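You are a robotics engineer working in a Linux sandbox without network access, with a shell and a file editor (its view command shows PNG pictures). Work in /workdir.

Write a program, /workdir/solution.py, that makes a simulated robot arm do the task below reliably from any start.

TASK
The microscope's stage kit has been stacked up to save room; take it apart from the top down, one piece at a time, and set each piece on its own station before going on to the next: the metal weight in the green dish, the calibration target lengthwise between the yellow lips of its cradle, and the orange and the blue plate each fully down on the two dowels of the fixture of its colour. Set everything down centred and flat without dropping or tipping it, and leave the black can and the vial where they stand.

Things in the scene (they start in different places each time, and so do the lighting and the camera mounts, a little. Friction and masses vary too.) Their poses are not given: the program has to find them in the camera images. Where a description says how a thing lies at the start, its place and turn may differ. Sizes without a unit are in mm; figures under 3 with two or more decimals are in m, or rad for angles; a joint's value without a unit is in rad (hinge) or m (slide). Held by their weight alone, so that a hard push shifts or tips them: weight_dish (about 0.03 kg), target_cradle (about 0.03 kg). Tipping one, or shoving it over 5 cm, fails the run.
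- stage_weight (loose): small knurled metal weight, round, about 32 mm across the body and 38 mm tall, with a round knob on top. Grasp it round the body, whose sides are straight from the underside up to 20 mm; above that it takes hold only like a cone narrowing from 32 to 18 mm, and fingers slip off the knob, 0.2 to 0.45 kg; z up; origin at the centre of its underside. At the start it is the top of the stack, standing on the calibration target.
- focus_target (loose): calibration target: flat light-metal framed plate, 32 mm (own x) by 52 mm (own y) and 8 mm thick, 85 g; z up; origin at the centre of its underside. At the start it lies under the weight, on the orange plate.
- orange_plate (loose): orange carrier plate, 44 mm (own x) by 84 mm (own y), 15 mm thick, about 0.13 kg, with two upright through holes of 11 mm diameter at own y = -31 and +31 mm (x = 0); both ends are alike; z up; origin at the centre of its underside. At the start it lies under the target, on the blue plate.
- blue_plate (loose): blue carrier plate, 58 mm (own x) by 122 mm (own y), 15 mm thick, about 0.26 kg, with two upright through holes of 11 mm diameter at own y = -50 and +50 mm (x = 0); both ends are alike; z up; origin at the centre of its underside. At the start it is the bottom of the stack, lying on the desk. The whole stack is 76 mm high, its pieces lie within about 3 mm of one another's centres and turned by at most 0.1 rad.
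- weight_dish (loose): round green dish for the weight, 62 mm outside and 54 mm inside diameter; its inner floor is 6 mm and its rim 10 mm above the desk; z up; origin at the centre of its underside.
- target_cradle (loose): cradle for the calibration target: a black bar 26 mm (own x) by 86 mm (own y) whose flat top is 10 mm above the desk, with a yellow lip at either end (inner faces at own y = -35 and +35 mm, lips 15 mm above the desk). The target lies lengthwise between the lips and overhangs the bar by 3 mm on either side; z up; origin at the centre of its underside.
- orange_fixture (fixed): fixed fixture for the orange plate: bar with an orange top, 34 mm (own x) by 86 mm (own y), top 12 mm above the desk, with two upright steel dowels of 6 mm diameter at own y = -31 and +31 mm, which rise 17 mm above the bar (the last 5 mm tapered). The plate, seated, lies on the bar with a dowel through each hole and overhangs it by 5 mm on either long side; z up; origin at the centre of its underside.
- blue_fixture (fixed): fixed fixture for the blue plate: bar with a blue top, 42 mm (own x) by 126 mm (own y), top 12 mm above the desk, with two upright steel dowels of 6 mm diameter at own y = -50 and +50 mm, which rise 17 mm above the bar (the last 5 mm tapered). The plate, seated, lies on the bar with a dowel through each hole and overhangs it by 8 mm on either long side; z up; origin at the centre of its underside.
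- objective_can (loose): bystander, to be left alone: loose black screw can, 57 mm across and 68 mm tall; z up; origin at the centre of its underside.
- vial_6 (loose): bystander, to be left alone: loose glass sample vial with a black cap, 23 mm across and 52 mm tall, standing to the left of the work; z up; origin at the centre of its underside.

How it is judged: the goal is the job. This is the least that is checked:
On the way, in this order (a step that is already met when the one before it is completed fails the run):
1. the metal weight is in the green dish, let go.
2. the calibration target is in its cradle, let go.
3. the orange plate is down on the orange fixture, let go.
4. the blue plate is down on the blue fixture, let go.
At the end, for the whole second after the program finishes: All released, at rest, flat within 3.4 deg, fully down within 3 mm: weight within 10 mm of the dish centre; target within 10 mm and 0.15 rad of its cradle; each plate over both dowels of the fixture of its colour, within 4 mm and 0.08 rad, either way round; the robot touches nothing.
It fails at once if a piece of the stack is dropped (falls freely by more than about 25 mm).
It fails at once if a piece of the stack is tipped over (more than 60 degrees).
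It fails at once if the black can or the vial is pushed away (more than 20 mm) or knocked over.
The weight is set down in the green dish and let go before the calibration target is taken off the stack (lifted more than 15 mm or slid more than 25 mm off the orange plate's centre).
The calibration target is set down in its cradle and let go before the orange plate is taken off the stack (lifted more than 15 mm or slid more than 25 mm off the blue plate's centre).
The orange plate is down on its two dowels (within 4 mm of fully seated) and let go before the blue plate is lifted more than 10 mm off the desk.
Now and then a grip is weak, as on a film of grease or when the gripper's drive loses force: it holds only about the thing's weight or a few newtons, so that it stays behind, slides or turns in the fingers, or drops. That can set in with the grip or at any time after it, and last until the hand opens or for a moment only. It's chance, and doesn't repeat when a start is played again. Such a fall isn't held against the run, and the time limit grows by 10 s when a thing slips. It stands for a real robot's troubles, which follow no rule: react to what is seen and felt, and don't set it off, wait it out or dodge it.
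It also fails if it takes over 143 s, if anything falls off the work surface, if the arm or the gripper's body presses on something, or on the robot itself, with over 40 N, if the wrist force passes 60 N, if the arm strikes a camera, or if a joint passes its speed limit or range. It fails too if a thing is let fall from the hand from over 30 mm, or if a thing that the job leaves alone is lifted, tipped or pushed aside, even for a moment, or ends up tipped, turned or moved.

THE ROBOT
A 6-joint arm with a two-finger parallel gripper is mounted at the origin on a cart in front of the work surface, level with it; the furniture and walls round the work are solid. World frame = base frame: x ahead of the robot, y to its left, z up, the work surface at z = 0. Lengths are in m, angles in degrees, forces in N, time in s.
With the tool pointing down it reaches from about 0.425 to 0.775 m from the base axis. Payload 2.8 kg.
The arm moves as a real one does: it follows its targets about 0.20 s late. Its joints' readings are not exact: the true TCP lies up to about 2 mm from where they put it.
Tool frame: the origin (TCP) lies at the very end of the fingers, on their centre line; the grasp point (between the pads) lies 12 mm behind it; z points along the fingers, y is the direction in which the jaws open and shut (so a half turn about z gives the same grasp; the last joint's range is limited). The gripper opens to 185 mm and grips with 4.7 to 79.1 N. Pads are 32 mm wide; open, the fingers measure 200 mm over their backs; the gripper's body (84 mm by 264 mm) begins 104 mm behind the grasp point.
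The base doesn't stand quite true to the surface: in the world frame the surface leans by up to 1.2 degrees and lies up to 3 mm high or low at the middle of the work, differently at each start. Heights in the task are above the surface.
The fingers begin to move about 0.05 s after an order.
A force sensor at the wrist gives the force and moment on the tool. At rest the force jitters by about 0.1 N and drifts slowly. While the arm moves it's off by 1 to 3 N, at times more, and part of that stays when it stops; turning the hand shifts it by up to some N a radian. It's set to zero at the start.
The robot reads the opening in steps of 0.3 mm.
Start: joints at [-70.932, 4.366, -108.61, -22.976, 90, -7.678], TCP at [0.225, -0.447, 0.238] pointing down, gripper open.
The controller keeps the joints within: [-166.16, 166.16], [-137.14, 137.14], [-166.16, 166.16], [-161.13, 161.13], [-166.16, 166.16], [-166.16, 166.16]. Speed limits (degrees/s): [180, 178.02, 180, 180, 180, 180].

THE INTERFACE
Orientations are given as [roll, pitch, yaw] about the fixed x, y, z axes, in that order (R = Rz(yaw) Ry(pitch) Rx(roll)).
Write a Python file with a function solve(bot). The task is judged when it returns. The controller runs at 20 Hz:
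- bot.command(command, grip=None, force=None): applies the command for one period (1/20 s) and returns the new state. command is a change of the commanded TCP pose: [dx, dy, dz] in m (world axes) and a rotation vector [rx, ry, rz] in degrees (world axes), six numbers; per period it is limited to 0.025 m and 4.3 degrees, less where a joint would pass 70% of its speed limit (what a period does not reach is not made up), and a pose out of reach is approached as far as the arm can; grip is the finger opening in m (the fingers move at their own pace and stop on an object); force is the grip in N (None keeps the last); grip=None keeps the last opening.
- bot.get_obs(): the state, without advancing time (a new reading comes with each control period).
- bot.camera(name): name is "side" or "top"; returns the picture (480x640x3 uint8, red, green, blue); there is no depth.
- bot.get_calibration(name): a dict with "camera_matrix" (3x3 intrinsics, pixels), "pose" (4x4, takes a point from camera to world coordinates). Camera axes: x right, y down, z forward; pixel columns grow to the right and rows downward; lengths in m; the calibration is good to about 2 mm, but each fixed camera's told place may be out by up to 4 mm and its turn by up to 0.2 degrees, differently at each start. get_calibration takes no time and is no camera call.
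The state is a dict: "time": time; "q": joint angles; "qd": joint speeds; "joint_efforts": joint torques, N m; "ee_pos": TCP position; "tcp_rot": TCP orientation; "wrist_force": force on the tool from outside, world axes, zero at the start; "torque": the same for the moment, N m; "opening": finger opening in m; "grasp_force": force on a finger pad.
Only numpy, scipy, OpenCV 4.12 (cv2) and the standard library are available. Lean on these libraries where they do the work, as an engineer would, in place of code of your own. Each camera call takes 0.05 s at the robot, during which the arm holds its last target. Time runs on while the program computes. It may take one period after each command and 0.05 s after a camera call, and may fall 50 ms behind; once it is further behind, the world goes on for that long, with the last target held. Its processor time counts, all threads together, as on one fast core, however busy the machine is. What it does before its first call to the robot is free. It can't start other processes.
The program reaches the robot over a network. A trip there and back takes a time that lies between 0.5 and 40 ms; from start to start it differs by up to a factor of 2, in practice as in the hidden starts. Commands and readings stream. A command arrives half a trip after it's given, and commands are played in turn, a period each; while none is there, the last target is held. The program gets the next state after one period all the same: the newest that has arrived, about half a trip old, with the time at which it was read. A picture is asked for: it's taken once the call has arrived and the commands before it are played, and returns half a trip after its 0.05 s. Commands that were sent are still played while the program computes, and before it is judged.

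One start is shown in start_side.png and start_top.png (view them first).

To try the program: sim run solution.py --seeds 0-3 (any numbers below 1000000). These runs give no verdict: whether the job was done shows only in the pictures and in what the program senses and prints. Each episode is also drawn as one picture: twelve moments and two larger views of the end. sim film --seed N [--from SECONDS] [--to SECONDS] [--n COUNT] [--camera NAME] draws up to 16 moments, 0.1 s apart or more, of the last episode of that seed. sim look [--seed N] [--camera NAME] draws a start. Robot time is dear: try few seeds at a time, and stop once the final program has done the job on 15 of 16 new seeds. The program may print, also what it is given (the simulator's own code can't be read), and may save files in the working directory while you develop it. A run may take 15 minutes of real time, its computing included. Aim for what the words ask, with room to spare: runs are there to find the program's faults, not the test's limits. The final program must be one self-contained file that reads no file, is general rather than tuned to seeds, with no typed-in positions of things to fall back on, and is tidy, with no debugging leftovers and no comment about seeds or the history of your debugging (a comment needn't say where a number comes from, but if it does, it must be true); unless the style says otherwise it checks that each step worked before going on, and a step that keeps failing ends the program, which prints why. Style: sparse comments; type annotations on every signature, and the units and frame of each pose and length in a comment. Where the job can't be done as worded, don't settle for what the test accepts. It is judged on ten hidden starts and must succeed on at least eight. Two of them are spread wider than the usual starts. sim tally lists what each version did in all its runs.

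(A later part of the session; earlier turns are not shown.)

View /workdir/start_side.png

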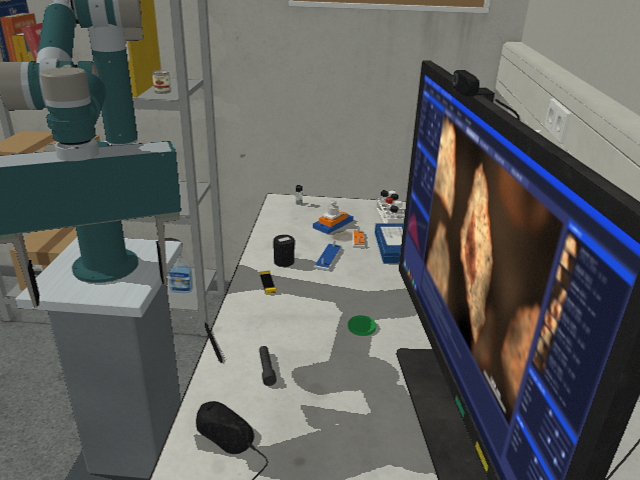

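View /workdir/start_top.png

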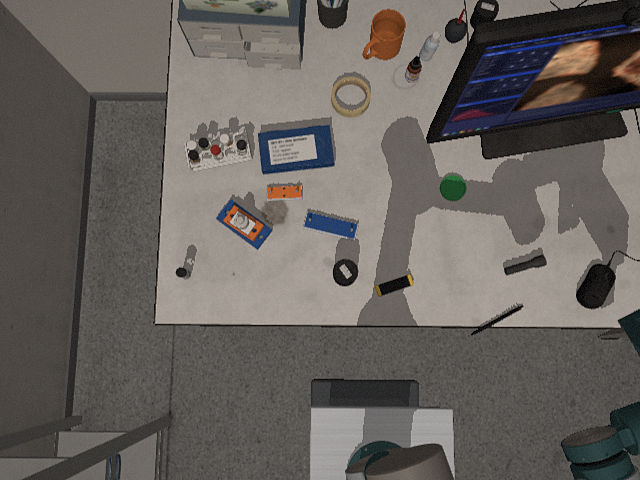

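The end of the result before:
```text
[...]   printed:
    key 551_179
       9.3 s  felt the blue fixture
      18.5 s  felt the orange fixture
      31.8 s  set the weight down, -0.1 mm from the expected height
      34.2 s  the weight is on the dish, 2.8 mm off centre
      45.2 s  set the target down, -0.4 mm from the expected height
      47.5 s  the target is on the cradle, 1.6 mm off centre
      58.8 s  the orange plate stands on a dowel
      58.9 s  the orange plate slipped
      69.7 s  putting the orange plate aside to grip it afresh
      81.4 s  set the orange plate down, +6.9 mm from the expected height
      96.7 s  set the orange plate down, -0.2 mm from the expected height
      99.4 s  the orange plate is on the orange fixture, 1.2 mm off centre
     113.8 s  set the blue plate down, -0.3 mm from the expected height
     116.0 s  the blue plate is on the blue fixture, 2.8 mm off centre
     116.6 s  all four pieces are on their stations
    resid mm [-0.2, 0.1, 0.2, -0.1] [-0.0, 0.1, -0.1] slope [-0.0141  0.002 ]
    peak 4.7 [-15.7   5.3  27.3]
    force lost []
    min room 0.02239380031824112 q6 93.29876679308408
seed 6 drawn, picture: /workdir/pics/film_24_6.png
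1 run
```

```bash
cd /workdir; sed -n '55,135p;285,760p' solution.py; awk 'length>120' solution.py
```

```text

# Heights and sizes, m.
BAR_TOP = 0.012
DOWEL_DIAMETER = 0.006
DOWEL_STRAIGHT = 0.012
DOWEL_Y = {ORANGE_FIXTURE: 0.031, BLUE_FIXTURE: 0.050}  # in the fixture's own frame
CLUTTER_TALL = 0.070  # assumed of everything that is not part of the kit
CLUTTER_SEEN_AT = 0.045  # the height of the vial's cap, where the can is solid too

# How each station shows: colour, outline of that colour, and the heights it spans (m).
MARKINGS = {
    ORANGE_FIXTURE: ("orange", Shape("orange top", 0.030, 0.082, 0.0), BAR_TOP, BAR_TOP),
    BLUE_FIXTURE: ("blue", Shape("blue top", 0.038, 0.122, 0.0), BAR_TOP, BAR_TOP),
    DISH: ("green", DISH, 0.0, DISH.tall),
    CRADLE: ("yellow", Shape("lips", 0.026, 0.086, 0.0, gap=0.070), 0.010, CRADLE.tall),
}


@dataclass(frozen=True)
class Step:
    piece: Shape
    station: Shape
    seat: float  # height of the piece's underside on its station, m
    tip: float  # fingertips above the piece's underside, m
    hold: float  # length of side that the pads then cover, m
    max_offset: float  # accepted distance from the station's centre, m
    max_turn: float  # accepted turn against the station, rad


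STEPS = (
    Step(WEIGHT, DISH, 0.006, 0.0070, 0.0130, 0.007, np.inf),
    Step(TARGET, CRADLE, 0.010, 0.0022, 0.0058, 0.006, 0.10),
    Step(ORANGE, ORANGE_FIXTURE, BAR_TOP, 0.0030, 0.0120, 0.004, 0.08),
    Step(BLUE, BLUE_FIXTURE, BAR_TOP, 0.0030, 0.0120, 0.004, 0.08),
)
ATTEMPTS = 6

# The robot; sizes in m, in the tool frame.
PERIOD = 0.05
REACH = (0.425, 0.775)  # from the base axis
WRIST_RANGE = np.radians(158)
PAD_WIDTH = 0.032
FINGER_THICKNESS = 0.008
BODY_SIZE = (0.084, 0.264)
BODY_START = 0.116  # behind the TCP
GRIP_FORCE = 55.0
FEEL_FORCE = 6.0
FINGER_GAP = 0.008  # between each open finger and the piece
TRAVEL_HEIGHT = 0.105
CARRY_CLEARANCE = 0.020
MONITOR_CLEARANCE = 0.015
PINCH_OPENING = 0.036
SEARCH_RADIUS = 0.004  # of the ring of places tried when a plate misses its dowels

# Plan-view grid over the arm's reach and its surroundings; world frame, m.
CELL = 0.002
GRID_ORIGIN = np.array([0.20, -0.60])
GRID = GRID_ORIGIN + CELL * np.stack(np.mgrid[:370, :620], axis=-1)
WORK_AREA = GRID[60:290, 150:580]
WORK_CENTRE = WORK_AREA.mean(axis=(0, 1))


class Failure(Exception):
    """The job cannot go on; the message says why."""


class Mishap(Exception):
    """Something befell the piece in the hand; the message says what."""


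def turn(yaw: float) -> Array:
    return np.array([[np.cos(yaw), -np.sin(yaw)], [np.sin(yaw), np.cos(yaw)]])


def half_turns(angle: float) -> float:
    """The angle modulo half a turn, in [-pi/2, pi/2)."""
    return (angle + np.pi / 2) % np.pi - np.pi / 2


def ramp(value: Array, low: float, high: float) -> Array:
    return np.clip((value - low) / (high - low), 0, 1).astype(np.float32)
            guess = least_squares(misfit, guess, args=(slices, seen, blur), x_scale=[0.001, 0.001, 0.03, 0.001],
                                  loss="soft_l1", f_scale=0.2, max_nfev=15, ftol=1e-4).x
        return guess[:3] if np.linalg.norm(guess[:2] - spot[:2]) < 0.008 else spot

    def solid(self, black: float) -> Array:
        """Pixel mask of everything coloured or nearly as dark as a given brightness, which no shadow is."""
        mask = (self.brightness < min(black + 0.18, 0.45)) | (self.chroma > 0.25)
        return ndimage.binary_opening(mask, iterations=2)

    def monitor(self, solid: Array) -> Array:
        """Pixel mask of the monitor's screen and bezel, without its low foot."""
        labels, count = ndimage.label(solid)
        blue = ndimage.binary_opening(self.colours["blue"] > 0.2)
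        areas = np.bincount(labels.ravel(), minlength=count + 1)
        blue_areas = np.bincount(labels[blue], minlength=count + 1)
        blue_areas[0] = 0
        blob = labels == np.argmax(np.minimum(areas, 10 * blue_areas))
        screen = np.zeros(blob.shape, np.uint8)
        cv2.fillConvexPoly(screen, cv2.convexHull(cv2.findNonZero((blob & blue).astype(np.uint8))), 1)
        return (screen > 0) | (blob & (cv2.dilate(screen, np.ones((9, 27), np.uint8)) > 0))


class Scene:
    """Where everything is, and where the hand may go."""

    BODY = patch(*BODY_SIZE, 0.03)

    def __init__(self, first: Picture, wrist: Callable[[Array], Array]) -> None:
        self.first, self.geometry, self.wrist = first, first.geometry, wrist
        self.spots: dict[Shape, Array] = {}
        self.bases: dict[Shape, float] = dict.fromkeys(MARKINGS, 0.0)  # heights of the undersides, m
        height = 0.0
        for step in reversed(STEPS):
            self.bases[step.piece] = height
            height += step.piece.tall
        for station, (colour, marking, _, top) in MARKINGS.items():
            self.spots[station], match = first.search(first.colours[colour], marking, top)
            if match < 0.45:
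                raise Failure(f"the {station.name} is not in sight")
        self.stack_mask = self._find_stack()
        self.survey()
        self.monitor_mask, self.clutter_mask = self._find_obstacles()
        self.map_obstacles()

    def _find_stack(self) -> Array:
        """Notes the stack's rough spot; returns a pixel mask in which it is a filled rectangle."""
        first = self.first
        fixtures = self._mask(ORANGE_FIXTURE, BAR_TOP, 0.003) | self._mask(BLUE_FIXTURE, BAR_TOP, 0.003)
        self.spots[ORANGE], _ = first.search(first.colours["orange"] * ~fixtures, ORANGE, self.bases[TARGET])
        coloured = (np.maximum(first.colours["blue"], first.colours["orange"]) > 0.35) & ~fixtures
        mask = ndimage.binary_closing(coloured | self._mask(ORANGE, self.bases[TARGET], -0.003), np.ones((3, 3)))
        mask = ndimage.binary_fill_holes(mask).astype(np.float32)
        self.spots[BLUE], match = first.search(mask, BLUE, BLUE.tall / 2, self.spots[ORANGE], 0.02)
        if match < 0.6:
            raise Failure("the stack is not in sight")
        return mask

    def _find_obstacles(self) -> tuple[Array, Array]:
        """Pixel masks of the monitor and of all that is not part of the kit."""
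        first = self.first
        solid = first.solid(float(np.median(first.brightness[self._mask(CRADLE, 0.010, -0.008)])))
        dark = ramp(first.brightness, 0.6, 0.35) * ramp(first.chroma, 0.2, 0.1)
        can, _ = first.search(dark, CAN, CAN.tall / 2)
        clutter = solid | ((dark > 0.5) & self.geometry.outline(CAN, can, CAN.tall / 2, 0.008, dark.shape))
        for shape, base in self.bases.items():
            for height in (base, base + min(shape.tall, 0.015)):
                clutter &= ~self._mask(shape, height, 0.007)
        return first.monitor(solid), ndimage.binary_fill_holes(clutter)

    def _mask(self, shape: Shape, height: float, margin: float) -> Array:
        return self.geometry.outline(shape, self.spots[shape], height, margin, self.first.rgb.shape)

    def survey(self) -> None:
        """Measures the untouched scene with the geometry as it is known by now."""
        for station, (colour, marking, bottom, top) in MARKINGS.items():
            self.spots[station] = self.first.refine(self.first.colours[colour], marking, self.spots[station],
                                                    bottom, top)
        stack = self.first.refine(self.stack_mask, BLUE, self.spots[BLUE], 0.0, BLUE.tall, shade=1.0)
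        self.spots.update({step.piece: stack.copy() for step in STEPS})

    def map_obstacles(self) -> None:
        """Grid layers of the distance (m) to the monitor and to the bystanders and other clutter."""
        self.to_monitor = distance_to(self.geometry.plan_view(self.monitor_mask, BODY_START, GRID) > 0.5)
        self.to_clutter = distance_to(self.geometry.plan_view(self.clutter_mask, CLUTTER_SEEN_AT, GRID) > 0.5)

    def find_station(self, station: Shape, picture: Picture) -> None:
        colour, marking, bottom, top = MARKINGS[station]
        spot, match = picture.search(picture.colours[colour], marking, top, self.spots[station], 0.04)
        if match > 0.4:
            self.spots[station] = picture.refine(picture.colours[colour], marking, spot, bottom, top)

    def find_piece(self, piece: Shape, picture: Picture, before: Picture, radius: float) -> Array:
        """Spot of a piece within a radius (m) of where it was left. The metal pieces are told from
        the desk by comparison with a picture from before they were moved."""
        near, bottom = self.spots[piece], self.bases[piece]
        top = bottom + min(piece.tall, 0.022)
        change = picture.rgb[..., 2] - before.rgb[..., 2]
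        if piece is WEIGHT:
            colour = picture.colours["grey"] * np.maximum(ramp(change, 0.02, 0.08), 0.4 * ramp(change, -0.04, -0.1))
            colour[self._mask(TARGET, self.bases[TARGET] + TARGET.tall, 0.006)] = 0
        elif piece is TARGET:
            on_stack = self._mask(ORANGE, self.bases[ORANGE] + ORANGE.tall, 0.0)
            colour = picture.colours["grey"] * np.maximum(ramp(change, 0.02, 0.08), on_stack)
        else:
            colour = picture.colours["orange" if piece is ORANGE else "blue"]
        spot, match = picture.search(colour, piece, top if piece.round else (bottom + top) / 2, near, radius)
        if match > 0.35:
            return spot if piece is WEIGHT else picture.refine(colour, piece, spot, bottom, top)
        if piece is WEIGHT and TARGET.distance(self.spots[TARGET], near[:2]) < 0.01:
            return near  # metal on metal does not show; the fingers confirm it
        raise Failure(f"the {piece.name} is not in sight")

    def heights(self, margin: float, *ignored: Shape) -> Array:
        """Grid layer of the height (m) of what stands within a margin (m), for clutter thrice that."""
        layer = np.where(self.to_clutter < 3 * margin, CLUTTER_TALL, 0.0)
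        for shape, spot in self.spots.items():
            if shape not in ignored:
                row, column = ((spot[:2] - GRID_ORIGIN) / CELL).astype(int)
                near = np.s_[max(row - 50, 0):row + 50, max(column - 50, 0):column + 50]
                top = (shape.distance(spot, GRID[near]) < margin) * (self.bases[shape] + shape.tall)
                layer[near] = np.maximum(layer[near], top)
        return layer

    def body_room(self, spots: Array) -> Array:
        """Distance (m) between the gripper's body and the monitor, for each of the TCP spots."""
        return under(self.to_monitor, spots, self.BODY).min(axis=-1)

    def free_spot(self, piece: Shape) -> Array:
        """A nearby bare place on the desk at which the piece can be gripped either way."""
        room = distance_to(self.heights(0.004, piece) > 0)
        radius = np.linalg.norm(GRID, axis=-1)
        allowed = (self.outside(GRID) == 0) & (radius > REACH[0] + 0.01) & (radius < REACH[1] - 0.03)
        allowed &= self.to_monitor > np.hypot(*BODY_SIZE) / 2 + MONITOR_CLEARANCE
        detour = np.linalg.norm(GRID - self.spots[piece][:2], axis=-1)
        merit = np.minimum(room, piece.length / 2 + 0.025) - 0.03 * detour
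        cell = np.unravel_index(np.argmax(np.where(allowed, merit, -np.inf)), merit.shape)
        if not allowed[cell] or room[cell] < piece.length / 2:
            raise Failure(f"there is no room to put the {piece.name} aside")
        return np.array([*GRID[cell], self.spots[piece][2]])

    def outside(self, xy: Array) -> Array:
        """How far (m) world points lie outside the stretch of desk that the kit stands on."""
        centres = np.array([spot[:2] for spot in self.spots.values()])
        return np.linalg.norm(xy - xy.clip(centres.min(axis=0) - 0.02, centres.max(axis=0) + 0.02), axis=-1)

    def route(self, start: Array, goal: Array, load: Array | None = None, heights: Array | None = None) -> Array:
        """TCP spots from start to goal that keep off the monitor and, given the tool-frame
        points of a load, over bare desk as far as that can be done."""
        s = np.linspace(0, 1, 33)
        chord = goal[:2] - start[:2]
        aside = turn(np.pi / 2) @ chord / max(np.linalg.norm(chord), 0.05)
        radii = np.linalg.norm([start[:2], goal[:2]], axis=1)
        paths = []
        for bow, swerve in product(np.linspace(-0.18, 0.18, 13), (0.0, -0.05, 0.05)):
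            sideways = bow * np.sin(np.pi * s) + swerve * np.sin(2 * np.pi * s)
            xy = start[:2] + np.outer(s, chord) + np.outer(sideways, aside)
            radius = np.linalg.norm(xy, axis=1, keepdims=True)
            xy *= radius.clip(min(REACH[0] + 0.01, *radii), max(REACH[1] - 0.02, *radii)) / radius
            for first, last in ((0.0, 1.0), (0.0, 0.55), (0.45, 1.0), (0.3, 0.7)):
                paths.append(np.column_stack([xy, start[2] + (goal[2] - start[2]) * ramp(s, first, last)]))
        paths = np.array(paths)
        steps = np.diff(paths, axis=1)
        room = self.body_room(paths)
        lengths = np.maximum(np.linalg.norm(steps[..., :2], axis=-1), 0.25 * np.abs(steps[..., 2]))
        price = 1 + 500 * (MONITOR_CLEARANCE + 0.01 - room).clip(0)
        if load is not None:
            below = under(heights, paths, load).max(axis=-1)
            price += 2 * (below > 0) + 20 * (below >= CLUTTER_TALL) + 100 * self.outside(paths[..., :2])
        barred = (room.min(axis=1) < 0.004) | (np.abs(self.wrist(paths)).max(axis=1) > WRIST_RANGE + 0.03)
        best = np.argmin((price[:, 1:] * lengths).sum(axis=1) + 100 * barred)
        if room[best].min() < 0.002:
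            raise Failure("there is no way past the monitor")
        return paths[best]


class Arm:
    """Smooth and guarded motion of the downward-pointing hand."""

    def __init__(self, bot: Any) -> None:
        self.bot = bot
        self.state = bot.get_obs()
        self.pose = np.array([*self.state["ee_pos"], np.radians(self.state["tcp_rot"][2])])  # as commanded
        self.rotation = Rotation.from_euler("xyz", self.state["tcp_rot"], degrees=True)
        self.lean = Rotation.identity()  # from the vertical to the desk's normal
        self.home = self.pose.copy()
        self.wrist_zero = np.radians(self.state["q"][5]) - np.arctan2(self.pose[1], self.pose[0]) + self.pose[3]
        self.opening = float(self.state["opening"])  # as commanded, m
        self.force = FEEL_FORCE
        self.held_width: float | None = None

    @property
    def tcp(self) -> Array:
        return np.asarray(self.state["ee_pos"], float)

    @property
    def load(self) -> Array:
        return np.asarray(self.state["wrist_force"], float)

    @property
    def spot(self) -> Array:
        return self.pose[[0, 1, 3]]

    def wrist(self, spots: Array) -> Array:
        """Angle (rad) of the last joint with the TCP at the spots."""
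        return self.wrist_zero + np.arctan2(spots[..., 1], spots[..., 0]) - spots[..., 2]

    def step(self, pose: Array) -> None:
        rotation = self.lean * Rotation.from_euler("xyz", [np.pi, 0, pose[3]])
        change = [*(pose[:3] - self.pose[:3]), *(rotation * self.rotation.inv()).as_rotvec(degrees=True)]
        self.state = self.bot.command(change, self.opening, self.force)
        self.pose, self.rotation = pose.copy(), rotation
        if self.held_width is not None and abs(self.state["opening"] - self.held_width) > 0.002:
            self.held_width = None
            raise Mishap("slipped")

    def wait(self, seconds: float) -> None:
        for _ in range(round(seconds / PERIOD)):
            self.step(self.pose)

    def follow(self, poses: Array, speed: float, guard: float = 25.0) -> bool:
        """Runs through the poses at a speed (m/s); backs off and returns False on meeting a force (N)."""
        path = np.vstack([self.pose, poses])
        steps = np.diff(path, axis=0)
        times = np.append(0, np.cumsum(np.max([
            np.linalg.norm(steps[:, :3], axis=1) / speed,
            np.abs(steps[:, 3]) / 1.3,
            np.abs(np.diff(self.wrist(path[:, [0, 1, 3]]))) / 1.9,
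            np.full(len(steps), 1e-6)], axis=0)))
        ticks = np.linspace(0, times[-1], int(np.ceil(times[-1] / PERIOD)) + 1)
        even = np.column_stack([np.interp(ticks, times, column) for column in path.T])
        window = 7 if speed > 0.15 else 3
        padded = np.pad(even, ((window // 2, window // 2), (0, 0)), mode="edge")
        rest = self.load
        for pose in ndimage.uniform_filter1d(padded, window, axis=0, mode="nearest")[1:]:
            self.step(pose)
            if np.linalg.norm(self.load - rest) > guard and np.linalg.norm(self.load) > np.linalg.norm(rest):
                self.stop()
                return False
        return True

    def stop(self) -> None:
        """Takes the command, which runs ahead of the arm, back to where the arm is."""
        goal = np.append(self.tcp + [0, 0, 0.0005], self.pose[3])
        for pose in np.linspace(self.pose, goal, int(np.linalg.norm(goal - self.pose) / 0.024) + 2)[1:]:
            self.step(pose)

    def move(self, poses: Array, speed: float) -> None:
        if not self.follow(poses, speed):
            raise Failure("the hand met an obstacle")

    def to_z(self, z: float, speed: float) -> None:
        self.move(np.array([*self.pose[:2], z, self.pose[3]]), speed)

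    def settle(self, tolerance: float = 0.001) -> None:
        """Waits until the TCP is within a tolerance (m) of its target, making up any lost motion."""
        for _ in range(2):
            for _ in range(16):
                self.step(self.pose)
                error = np.linalg.norm(self.tcp - self.pose[:3])
                if error < tolerance and np.abs(self.state["qd"]).max() < 3:
                    return
            if error < 0.004:
                return
            goal = self.pose
            self.pose = np.append(self.tcp, goal[3])
            self.rotation = Rotation.from_euler("xyz", self.state["tcp_rot"], degrees=True)
            self.move(goal, 0.05)
        raise Failure("the arm does not reach its target")

    def touch(self, lowest: float, threshold: float = 3.0, speed: float = 0.010) -> float | None:
        """Descends until the tool is pushed up; the TCP's z (m) there, or None on passing z = lowest."""
        rest = self.load[2]
        while self.pose[2] > lowest - 0.25 * speed:
            self.step(self.pose - [0, 0, speed * PERIOD, 0])
            if self.load[2] - rest > threshold:
                z = float(self.tcp[2])
                self.step(np.array([*self.pose[:2], z + 0.0007, self.pose[3]]))
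                return z
        return None

    def open(self, opening: float) -> None:
        self.held_width, self.opening = None, opening
        for _ in range(24):
            self.step(self.pose)
            if abs(self.state["opening"] - opening) < 0.0015:
                break

    def close(self, least: float) -> float:
        """Closes gently towards an opening (m); the opening reached."""
        self.force = FEEL_FORCE
        while self.opening > least and self.state["opening"] < self.opening + 0.014:
            self.opening = max(self.opening - 0.004, least)
            self.step(self.pose)
        self.opening = least
        self.wait(0.25)
        return float(self.state["opening"])

    def grip(self) -> None:
        """Squeezes, and from then on watches for the piece leaving the fingers."""
        self.force = GRIP_FORCE
        self.wait(0.2)
        self.held_width = float(self.state["opening"])


@dataclass(frozen=True)
class Grasp:
    pick_yaw: float  # of the TCP in the world frame, rad
    place_yaw: float
    span: float  # of the piece between the pads, m
    breadth: float  # of the piece along the pads, m


@dataclass(frozen=True)
class Hold:
    step: Step
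    grasp: Grasp
    offset: float  # of the piece's centre from the TCP along tool x, m
    tip: float  # fingertips above the piece's underside, m
    droop: float  # how much lower an edge may hang if it was gripped askew, m


class Job:
    """Calibrates, then moves the pieces one by one."""

    def __init__(self, bot: Any) -> None:
        self.bot = bot
        self.arm = Arm(bot)
        self.geometry = Geometry(bot.get_calibration("top"))
        self.picture = self.photograph()
        self.scene = Scene(self.picture, self.arm.wrist)
        self.before: dict[Shape, Picture] = {}  # the scene just before each piece was first touched
        self.wanted_span: float | None = None  # m; set after a miss and for a leaning piece

    def report(self, message: str) -> None:
        print(f"{self.arm.state['time']:6.1f} s  {message}")

    def photograph(self) -> Picture:
        return Picture([self.bot.camera("top") for _ in range(3)], self.geometry)

    def z(self, spot: Array, height: float) -> float:
        return float(self.geometry.desk(spot[:2])) + height

    def rise(self) -> None:
        arm = self.arm
        if arm.pose[2] < self.z(arm.pose, TRAVEL_HEIGHT) - 0.002:
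            arm.to_z(self.z(arm.pose, TRAVEL_HEIGHT), 0.25)

    def travel(self, goal: Array, opening: float, z: float | None = None) -> None:
        """Takes the empty hand over everything to a spot, arriving with an opening (m)."""
        arm = self.arm
        self.rise()
        path = self.scene.route(arm.spot, goal)
        zs = np.linspace(arm.pose[2], self.z(goal, TRAVEL_HEIGHT) if z is None else z, len(path))
        arm.opening = opening
        arm.move(np.insert(path, 2, zs, axis=1), 0.45)

    def look(self) -> None:
        """Takes a new picture from the start pose, so that the arm's shadow is always the same."""
        self.travel(self.arm.home[[0, 1, 3]], self.arm.opening, self.arm.home[2])
        self.arm.wait(0.25)
        self.picture = self.photograph()

    def hand_cost(self, spot: Array, span: float, tip_height: float, heights: Array) -> float:
        """How badly the hand, open round a span (m), fits at a spot; 10 or more if it does not."""
        reach = span / 2 + FINGER_GAP + FINGER_THICKNESS
        finger = patch(PAD_WIDTH, FINGER_GAP + FINGER_THICKNESS, 0.006) + [0, (span / 2 + reach) / 2]
        fingers = np.vstack([finger, -finger])
        room = float(self.scene.body_room(spot))
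        clutter = float(under(self.scene.to_clutter, spot, fingers).min())
        cost = 10.0 * (room < 0.006) + 200 * max(MONITOR_CLEARANCE - room, 0)
        cost += 10.0 * (clutter < 0.002) + 100 * max(0.012 - clutter, 0)
        cost += 4.0 * (under(heights, spot, fingers).max() > tip_height)
        return cost + 100.0 * (abs(self.arm.wrist(spot)) > WRIST_RANGE)

    def feel_top(self, spot: Array, expected: float, above: float, below: float) -> float:
        """z (m) of what is under the fingertips, sought from above to below an expected height."""
        z, doubt = self.z(spot, expected), self.geometry.doubt(spot[:2])
        self.arm.to_z(z + above + doubt + 0.002, 0.2)
        self.arm.settle(0.002)
        felt = self.arm.touch(z - below - doubt - 0.003, speed=0.008)
        if felt is None:
            raise Failure("the fingers feel nothing where the camera saw something")
        return felt

    def feel_fixture(self, fixture: Shape) -> None:
        """Touches the bar and pinches a dowel from two directions, to calibrate the geometry."""
        arm, scene = self.arm, self.scene
        centre = scene.spots[fixture]
        heights = scene.heights(0.004, fixture)
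        options = []
        for end, twist in product((-1, 1), (-1.2, 1.2, -0.8, 0.8, 0.0)):
            dowel = centre[:2] + turn(centre[2]) @ [0, end * DOWEL_Y[fixture]]
            yaws = half_turns(centre[2]) + np.linspace(0, twist, 4)
            cost = max(self.hand_cost(np.append(dowel, yaw), PINCH_OPENING, BAR_TOP, heights) for yaw in yaws)
            cost += 1.2 - abs(twist) + 0.05 * (twist > 0) + 100 * max(REACH[0] - np.linalg.norm(dowel), 0)
            options.append((cost, dowel, list(dict.fromkeys((yaws[0], yaws[-1])))))
        cost, dowel, yaws = min(options, key=lambda option: option[0])
        if cost >= 10:
            self.report(f"the {fixture.name} is too hemmed in to be felt")
            return
        pixel = self.geometry.pixel(dowel, BAR_TOP)
        self.travel(np.append(dowel, yaws[0]), PINCH_OPENING)
        arm.to_z(self.z(dowel, fixture.tall + self.geometry.doubt(dowel)), 0.25)
        bar = self.feel_top(dowel, BAR_TOP, 0.0, 0.0)
        inward = (centre[:2] - dowel) / DOWEL_Y[fixture]
        self.geometry.levels.append((dowel + inward * PINCH_OPENING / 2, bar - BAR_TOP))
        arm.to_z(bar + 0.004, 0.05)
        for yaw in yaws:
            arm.move(np.array([*arm.pose[:3], yaw]), 0.1)
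            arm.settle(0.002)
            way = turn(yaw)[:, 1]
            rest = arm.load[:2] @ way
            slack = arm.close(0.0) - DOWEL_DIAMETER
            if slack < -0.002:
                raise Failure(f"no dowel between the fingers at the {fixture.name}")
            # The dowel stops one finger first, which drags the hand towards it.
            felt = arm.tcp[:2] @ way + np.sign(arm.load[:2] @ way - rest) * max(slack, 0) / 2
            self.geometry.pinches.append((pixel, way, felt))
            arm.open(PINCH_OPENING)
        self.rise()
        self.geometry.refit()
        scene.survey()
        scene.map_obstacles()
        self.report(f"felt the {fixture.name}")

    def choose_grasp(self, step: Step, goal: Array, goal_height: float) -> Grasp | None:
        """The grasp that fits best both where the piece lies and at the goal, if there is one."""
        piece, spot = step.piece, self.scene.spots[step.piece]
        at_pick, at_place = self.scene.heights(0.003, piece), self.scene.heights(0.003, piece, step.station)
        if piece.round:
            ways = [(piece.width, piece.width, 0.0, np.arange(-9, 9) * np.pi / 12)]
        else:
            turns = np.pi * np.arange(-2, 2)
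            ways = [(piece.width, piece.length, 0.0, turns + np.pi / 2), (piece.length, piece.width, 1.5, turns)]
        best, best_cost = None, np.inf
        for span, breadth, dislike, turns in ways:
            picks, places = (half_turns(end[2]) + turns for end in (spot, goal))
            pick_costs = [self.hand_cost(np.append(spot[:2], yaw), span, self.scene.bases[piece] + step.tip, at_pick)
                          for yaw in picks]
            place_costs = [self.hand_cost(np.append(goal[:2], yaw), span, goal_height + step.tip, at_place)
                           for yaw in places]
            for (pick, pick_cost), (place, place_cost) in product(zip(picks, pick_costs), zip(places, place_costs)):
                cost = dislike + pick_cost + place_cost + 0.3 * abs(place - pick)
                cost += 7.0 * (self.wanted_span not in (None, span))
                cost += 0.1 * (abs(pick - self.arm.pose[3]) + abs(place - self.arm.home[3]))
                if max(pick_cost, place_cost) < 10 and cost < best_cost:
                    best, best_cost = Grasp(pick, place, span, breadth), cost
        return best

    def touch_piece(self, step: Step, height: float, above: float, below: float) -> float:
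        """z (m) of the piece's top, felt with the fingers shut from above to below a height (m)."""
        spot = self.scene.spots[step.piece]
        grasp = self.choose_grasp(step, self.scene.spots[step.station], step.seat)
        grasp = grasp or self.choose_grasp(step, spot, self.scene.bases[step.piece])
        if grasp is None:
            raise Failure(f"the hand cannot get at the {step.piece.name}")
        self.travel(np.append(spot[:2], grasp.pick_yaw), 0.0)
        felt = self.feel_top(spot, height, above, below)
        self.arm.to_z(felt + 0.006, 0.1)
        return felt

    def feel_stack(self) -> None:
        """Completes the desk plane with the stack's top, and squares the hand to that plane."""
        geometry, top = self.geometry, self.scene.bases[WEIGHT] + WEIGHT.tall
        geometry.levels.append((self.scene.spots[WEIGHT][:2], self.touch_piece(STEPS[0], top, 0.0, 0.0) - top))
        geometry.refit()
        self.scene.survey()
        self.arm.lean = Rotation.from_rotvec([geometry.slope[1], -geometry.slope[0], 0])

    def feel_piece(self, step: Step) -> None:
        """Measures how high the piece lies."""
        scene, piece = self.scene, step.piece
        spot = scene.spots[piece]
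        beneath = under(scene.heights(0.002, piece), spot, patch(piece.width, piece.length, 0.006))
        felt = self.touch_piece(step, piece.tall, beneath[beneath < CLUTTER_TALL].max(initial=0) + 0.002, 0.006)
        scene.bases[piece] = felt - self.z(spot, piece.tall)
```

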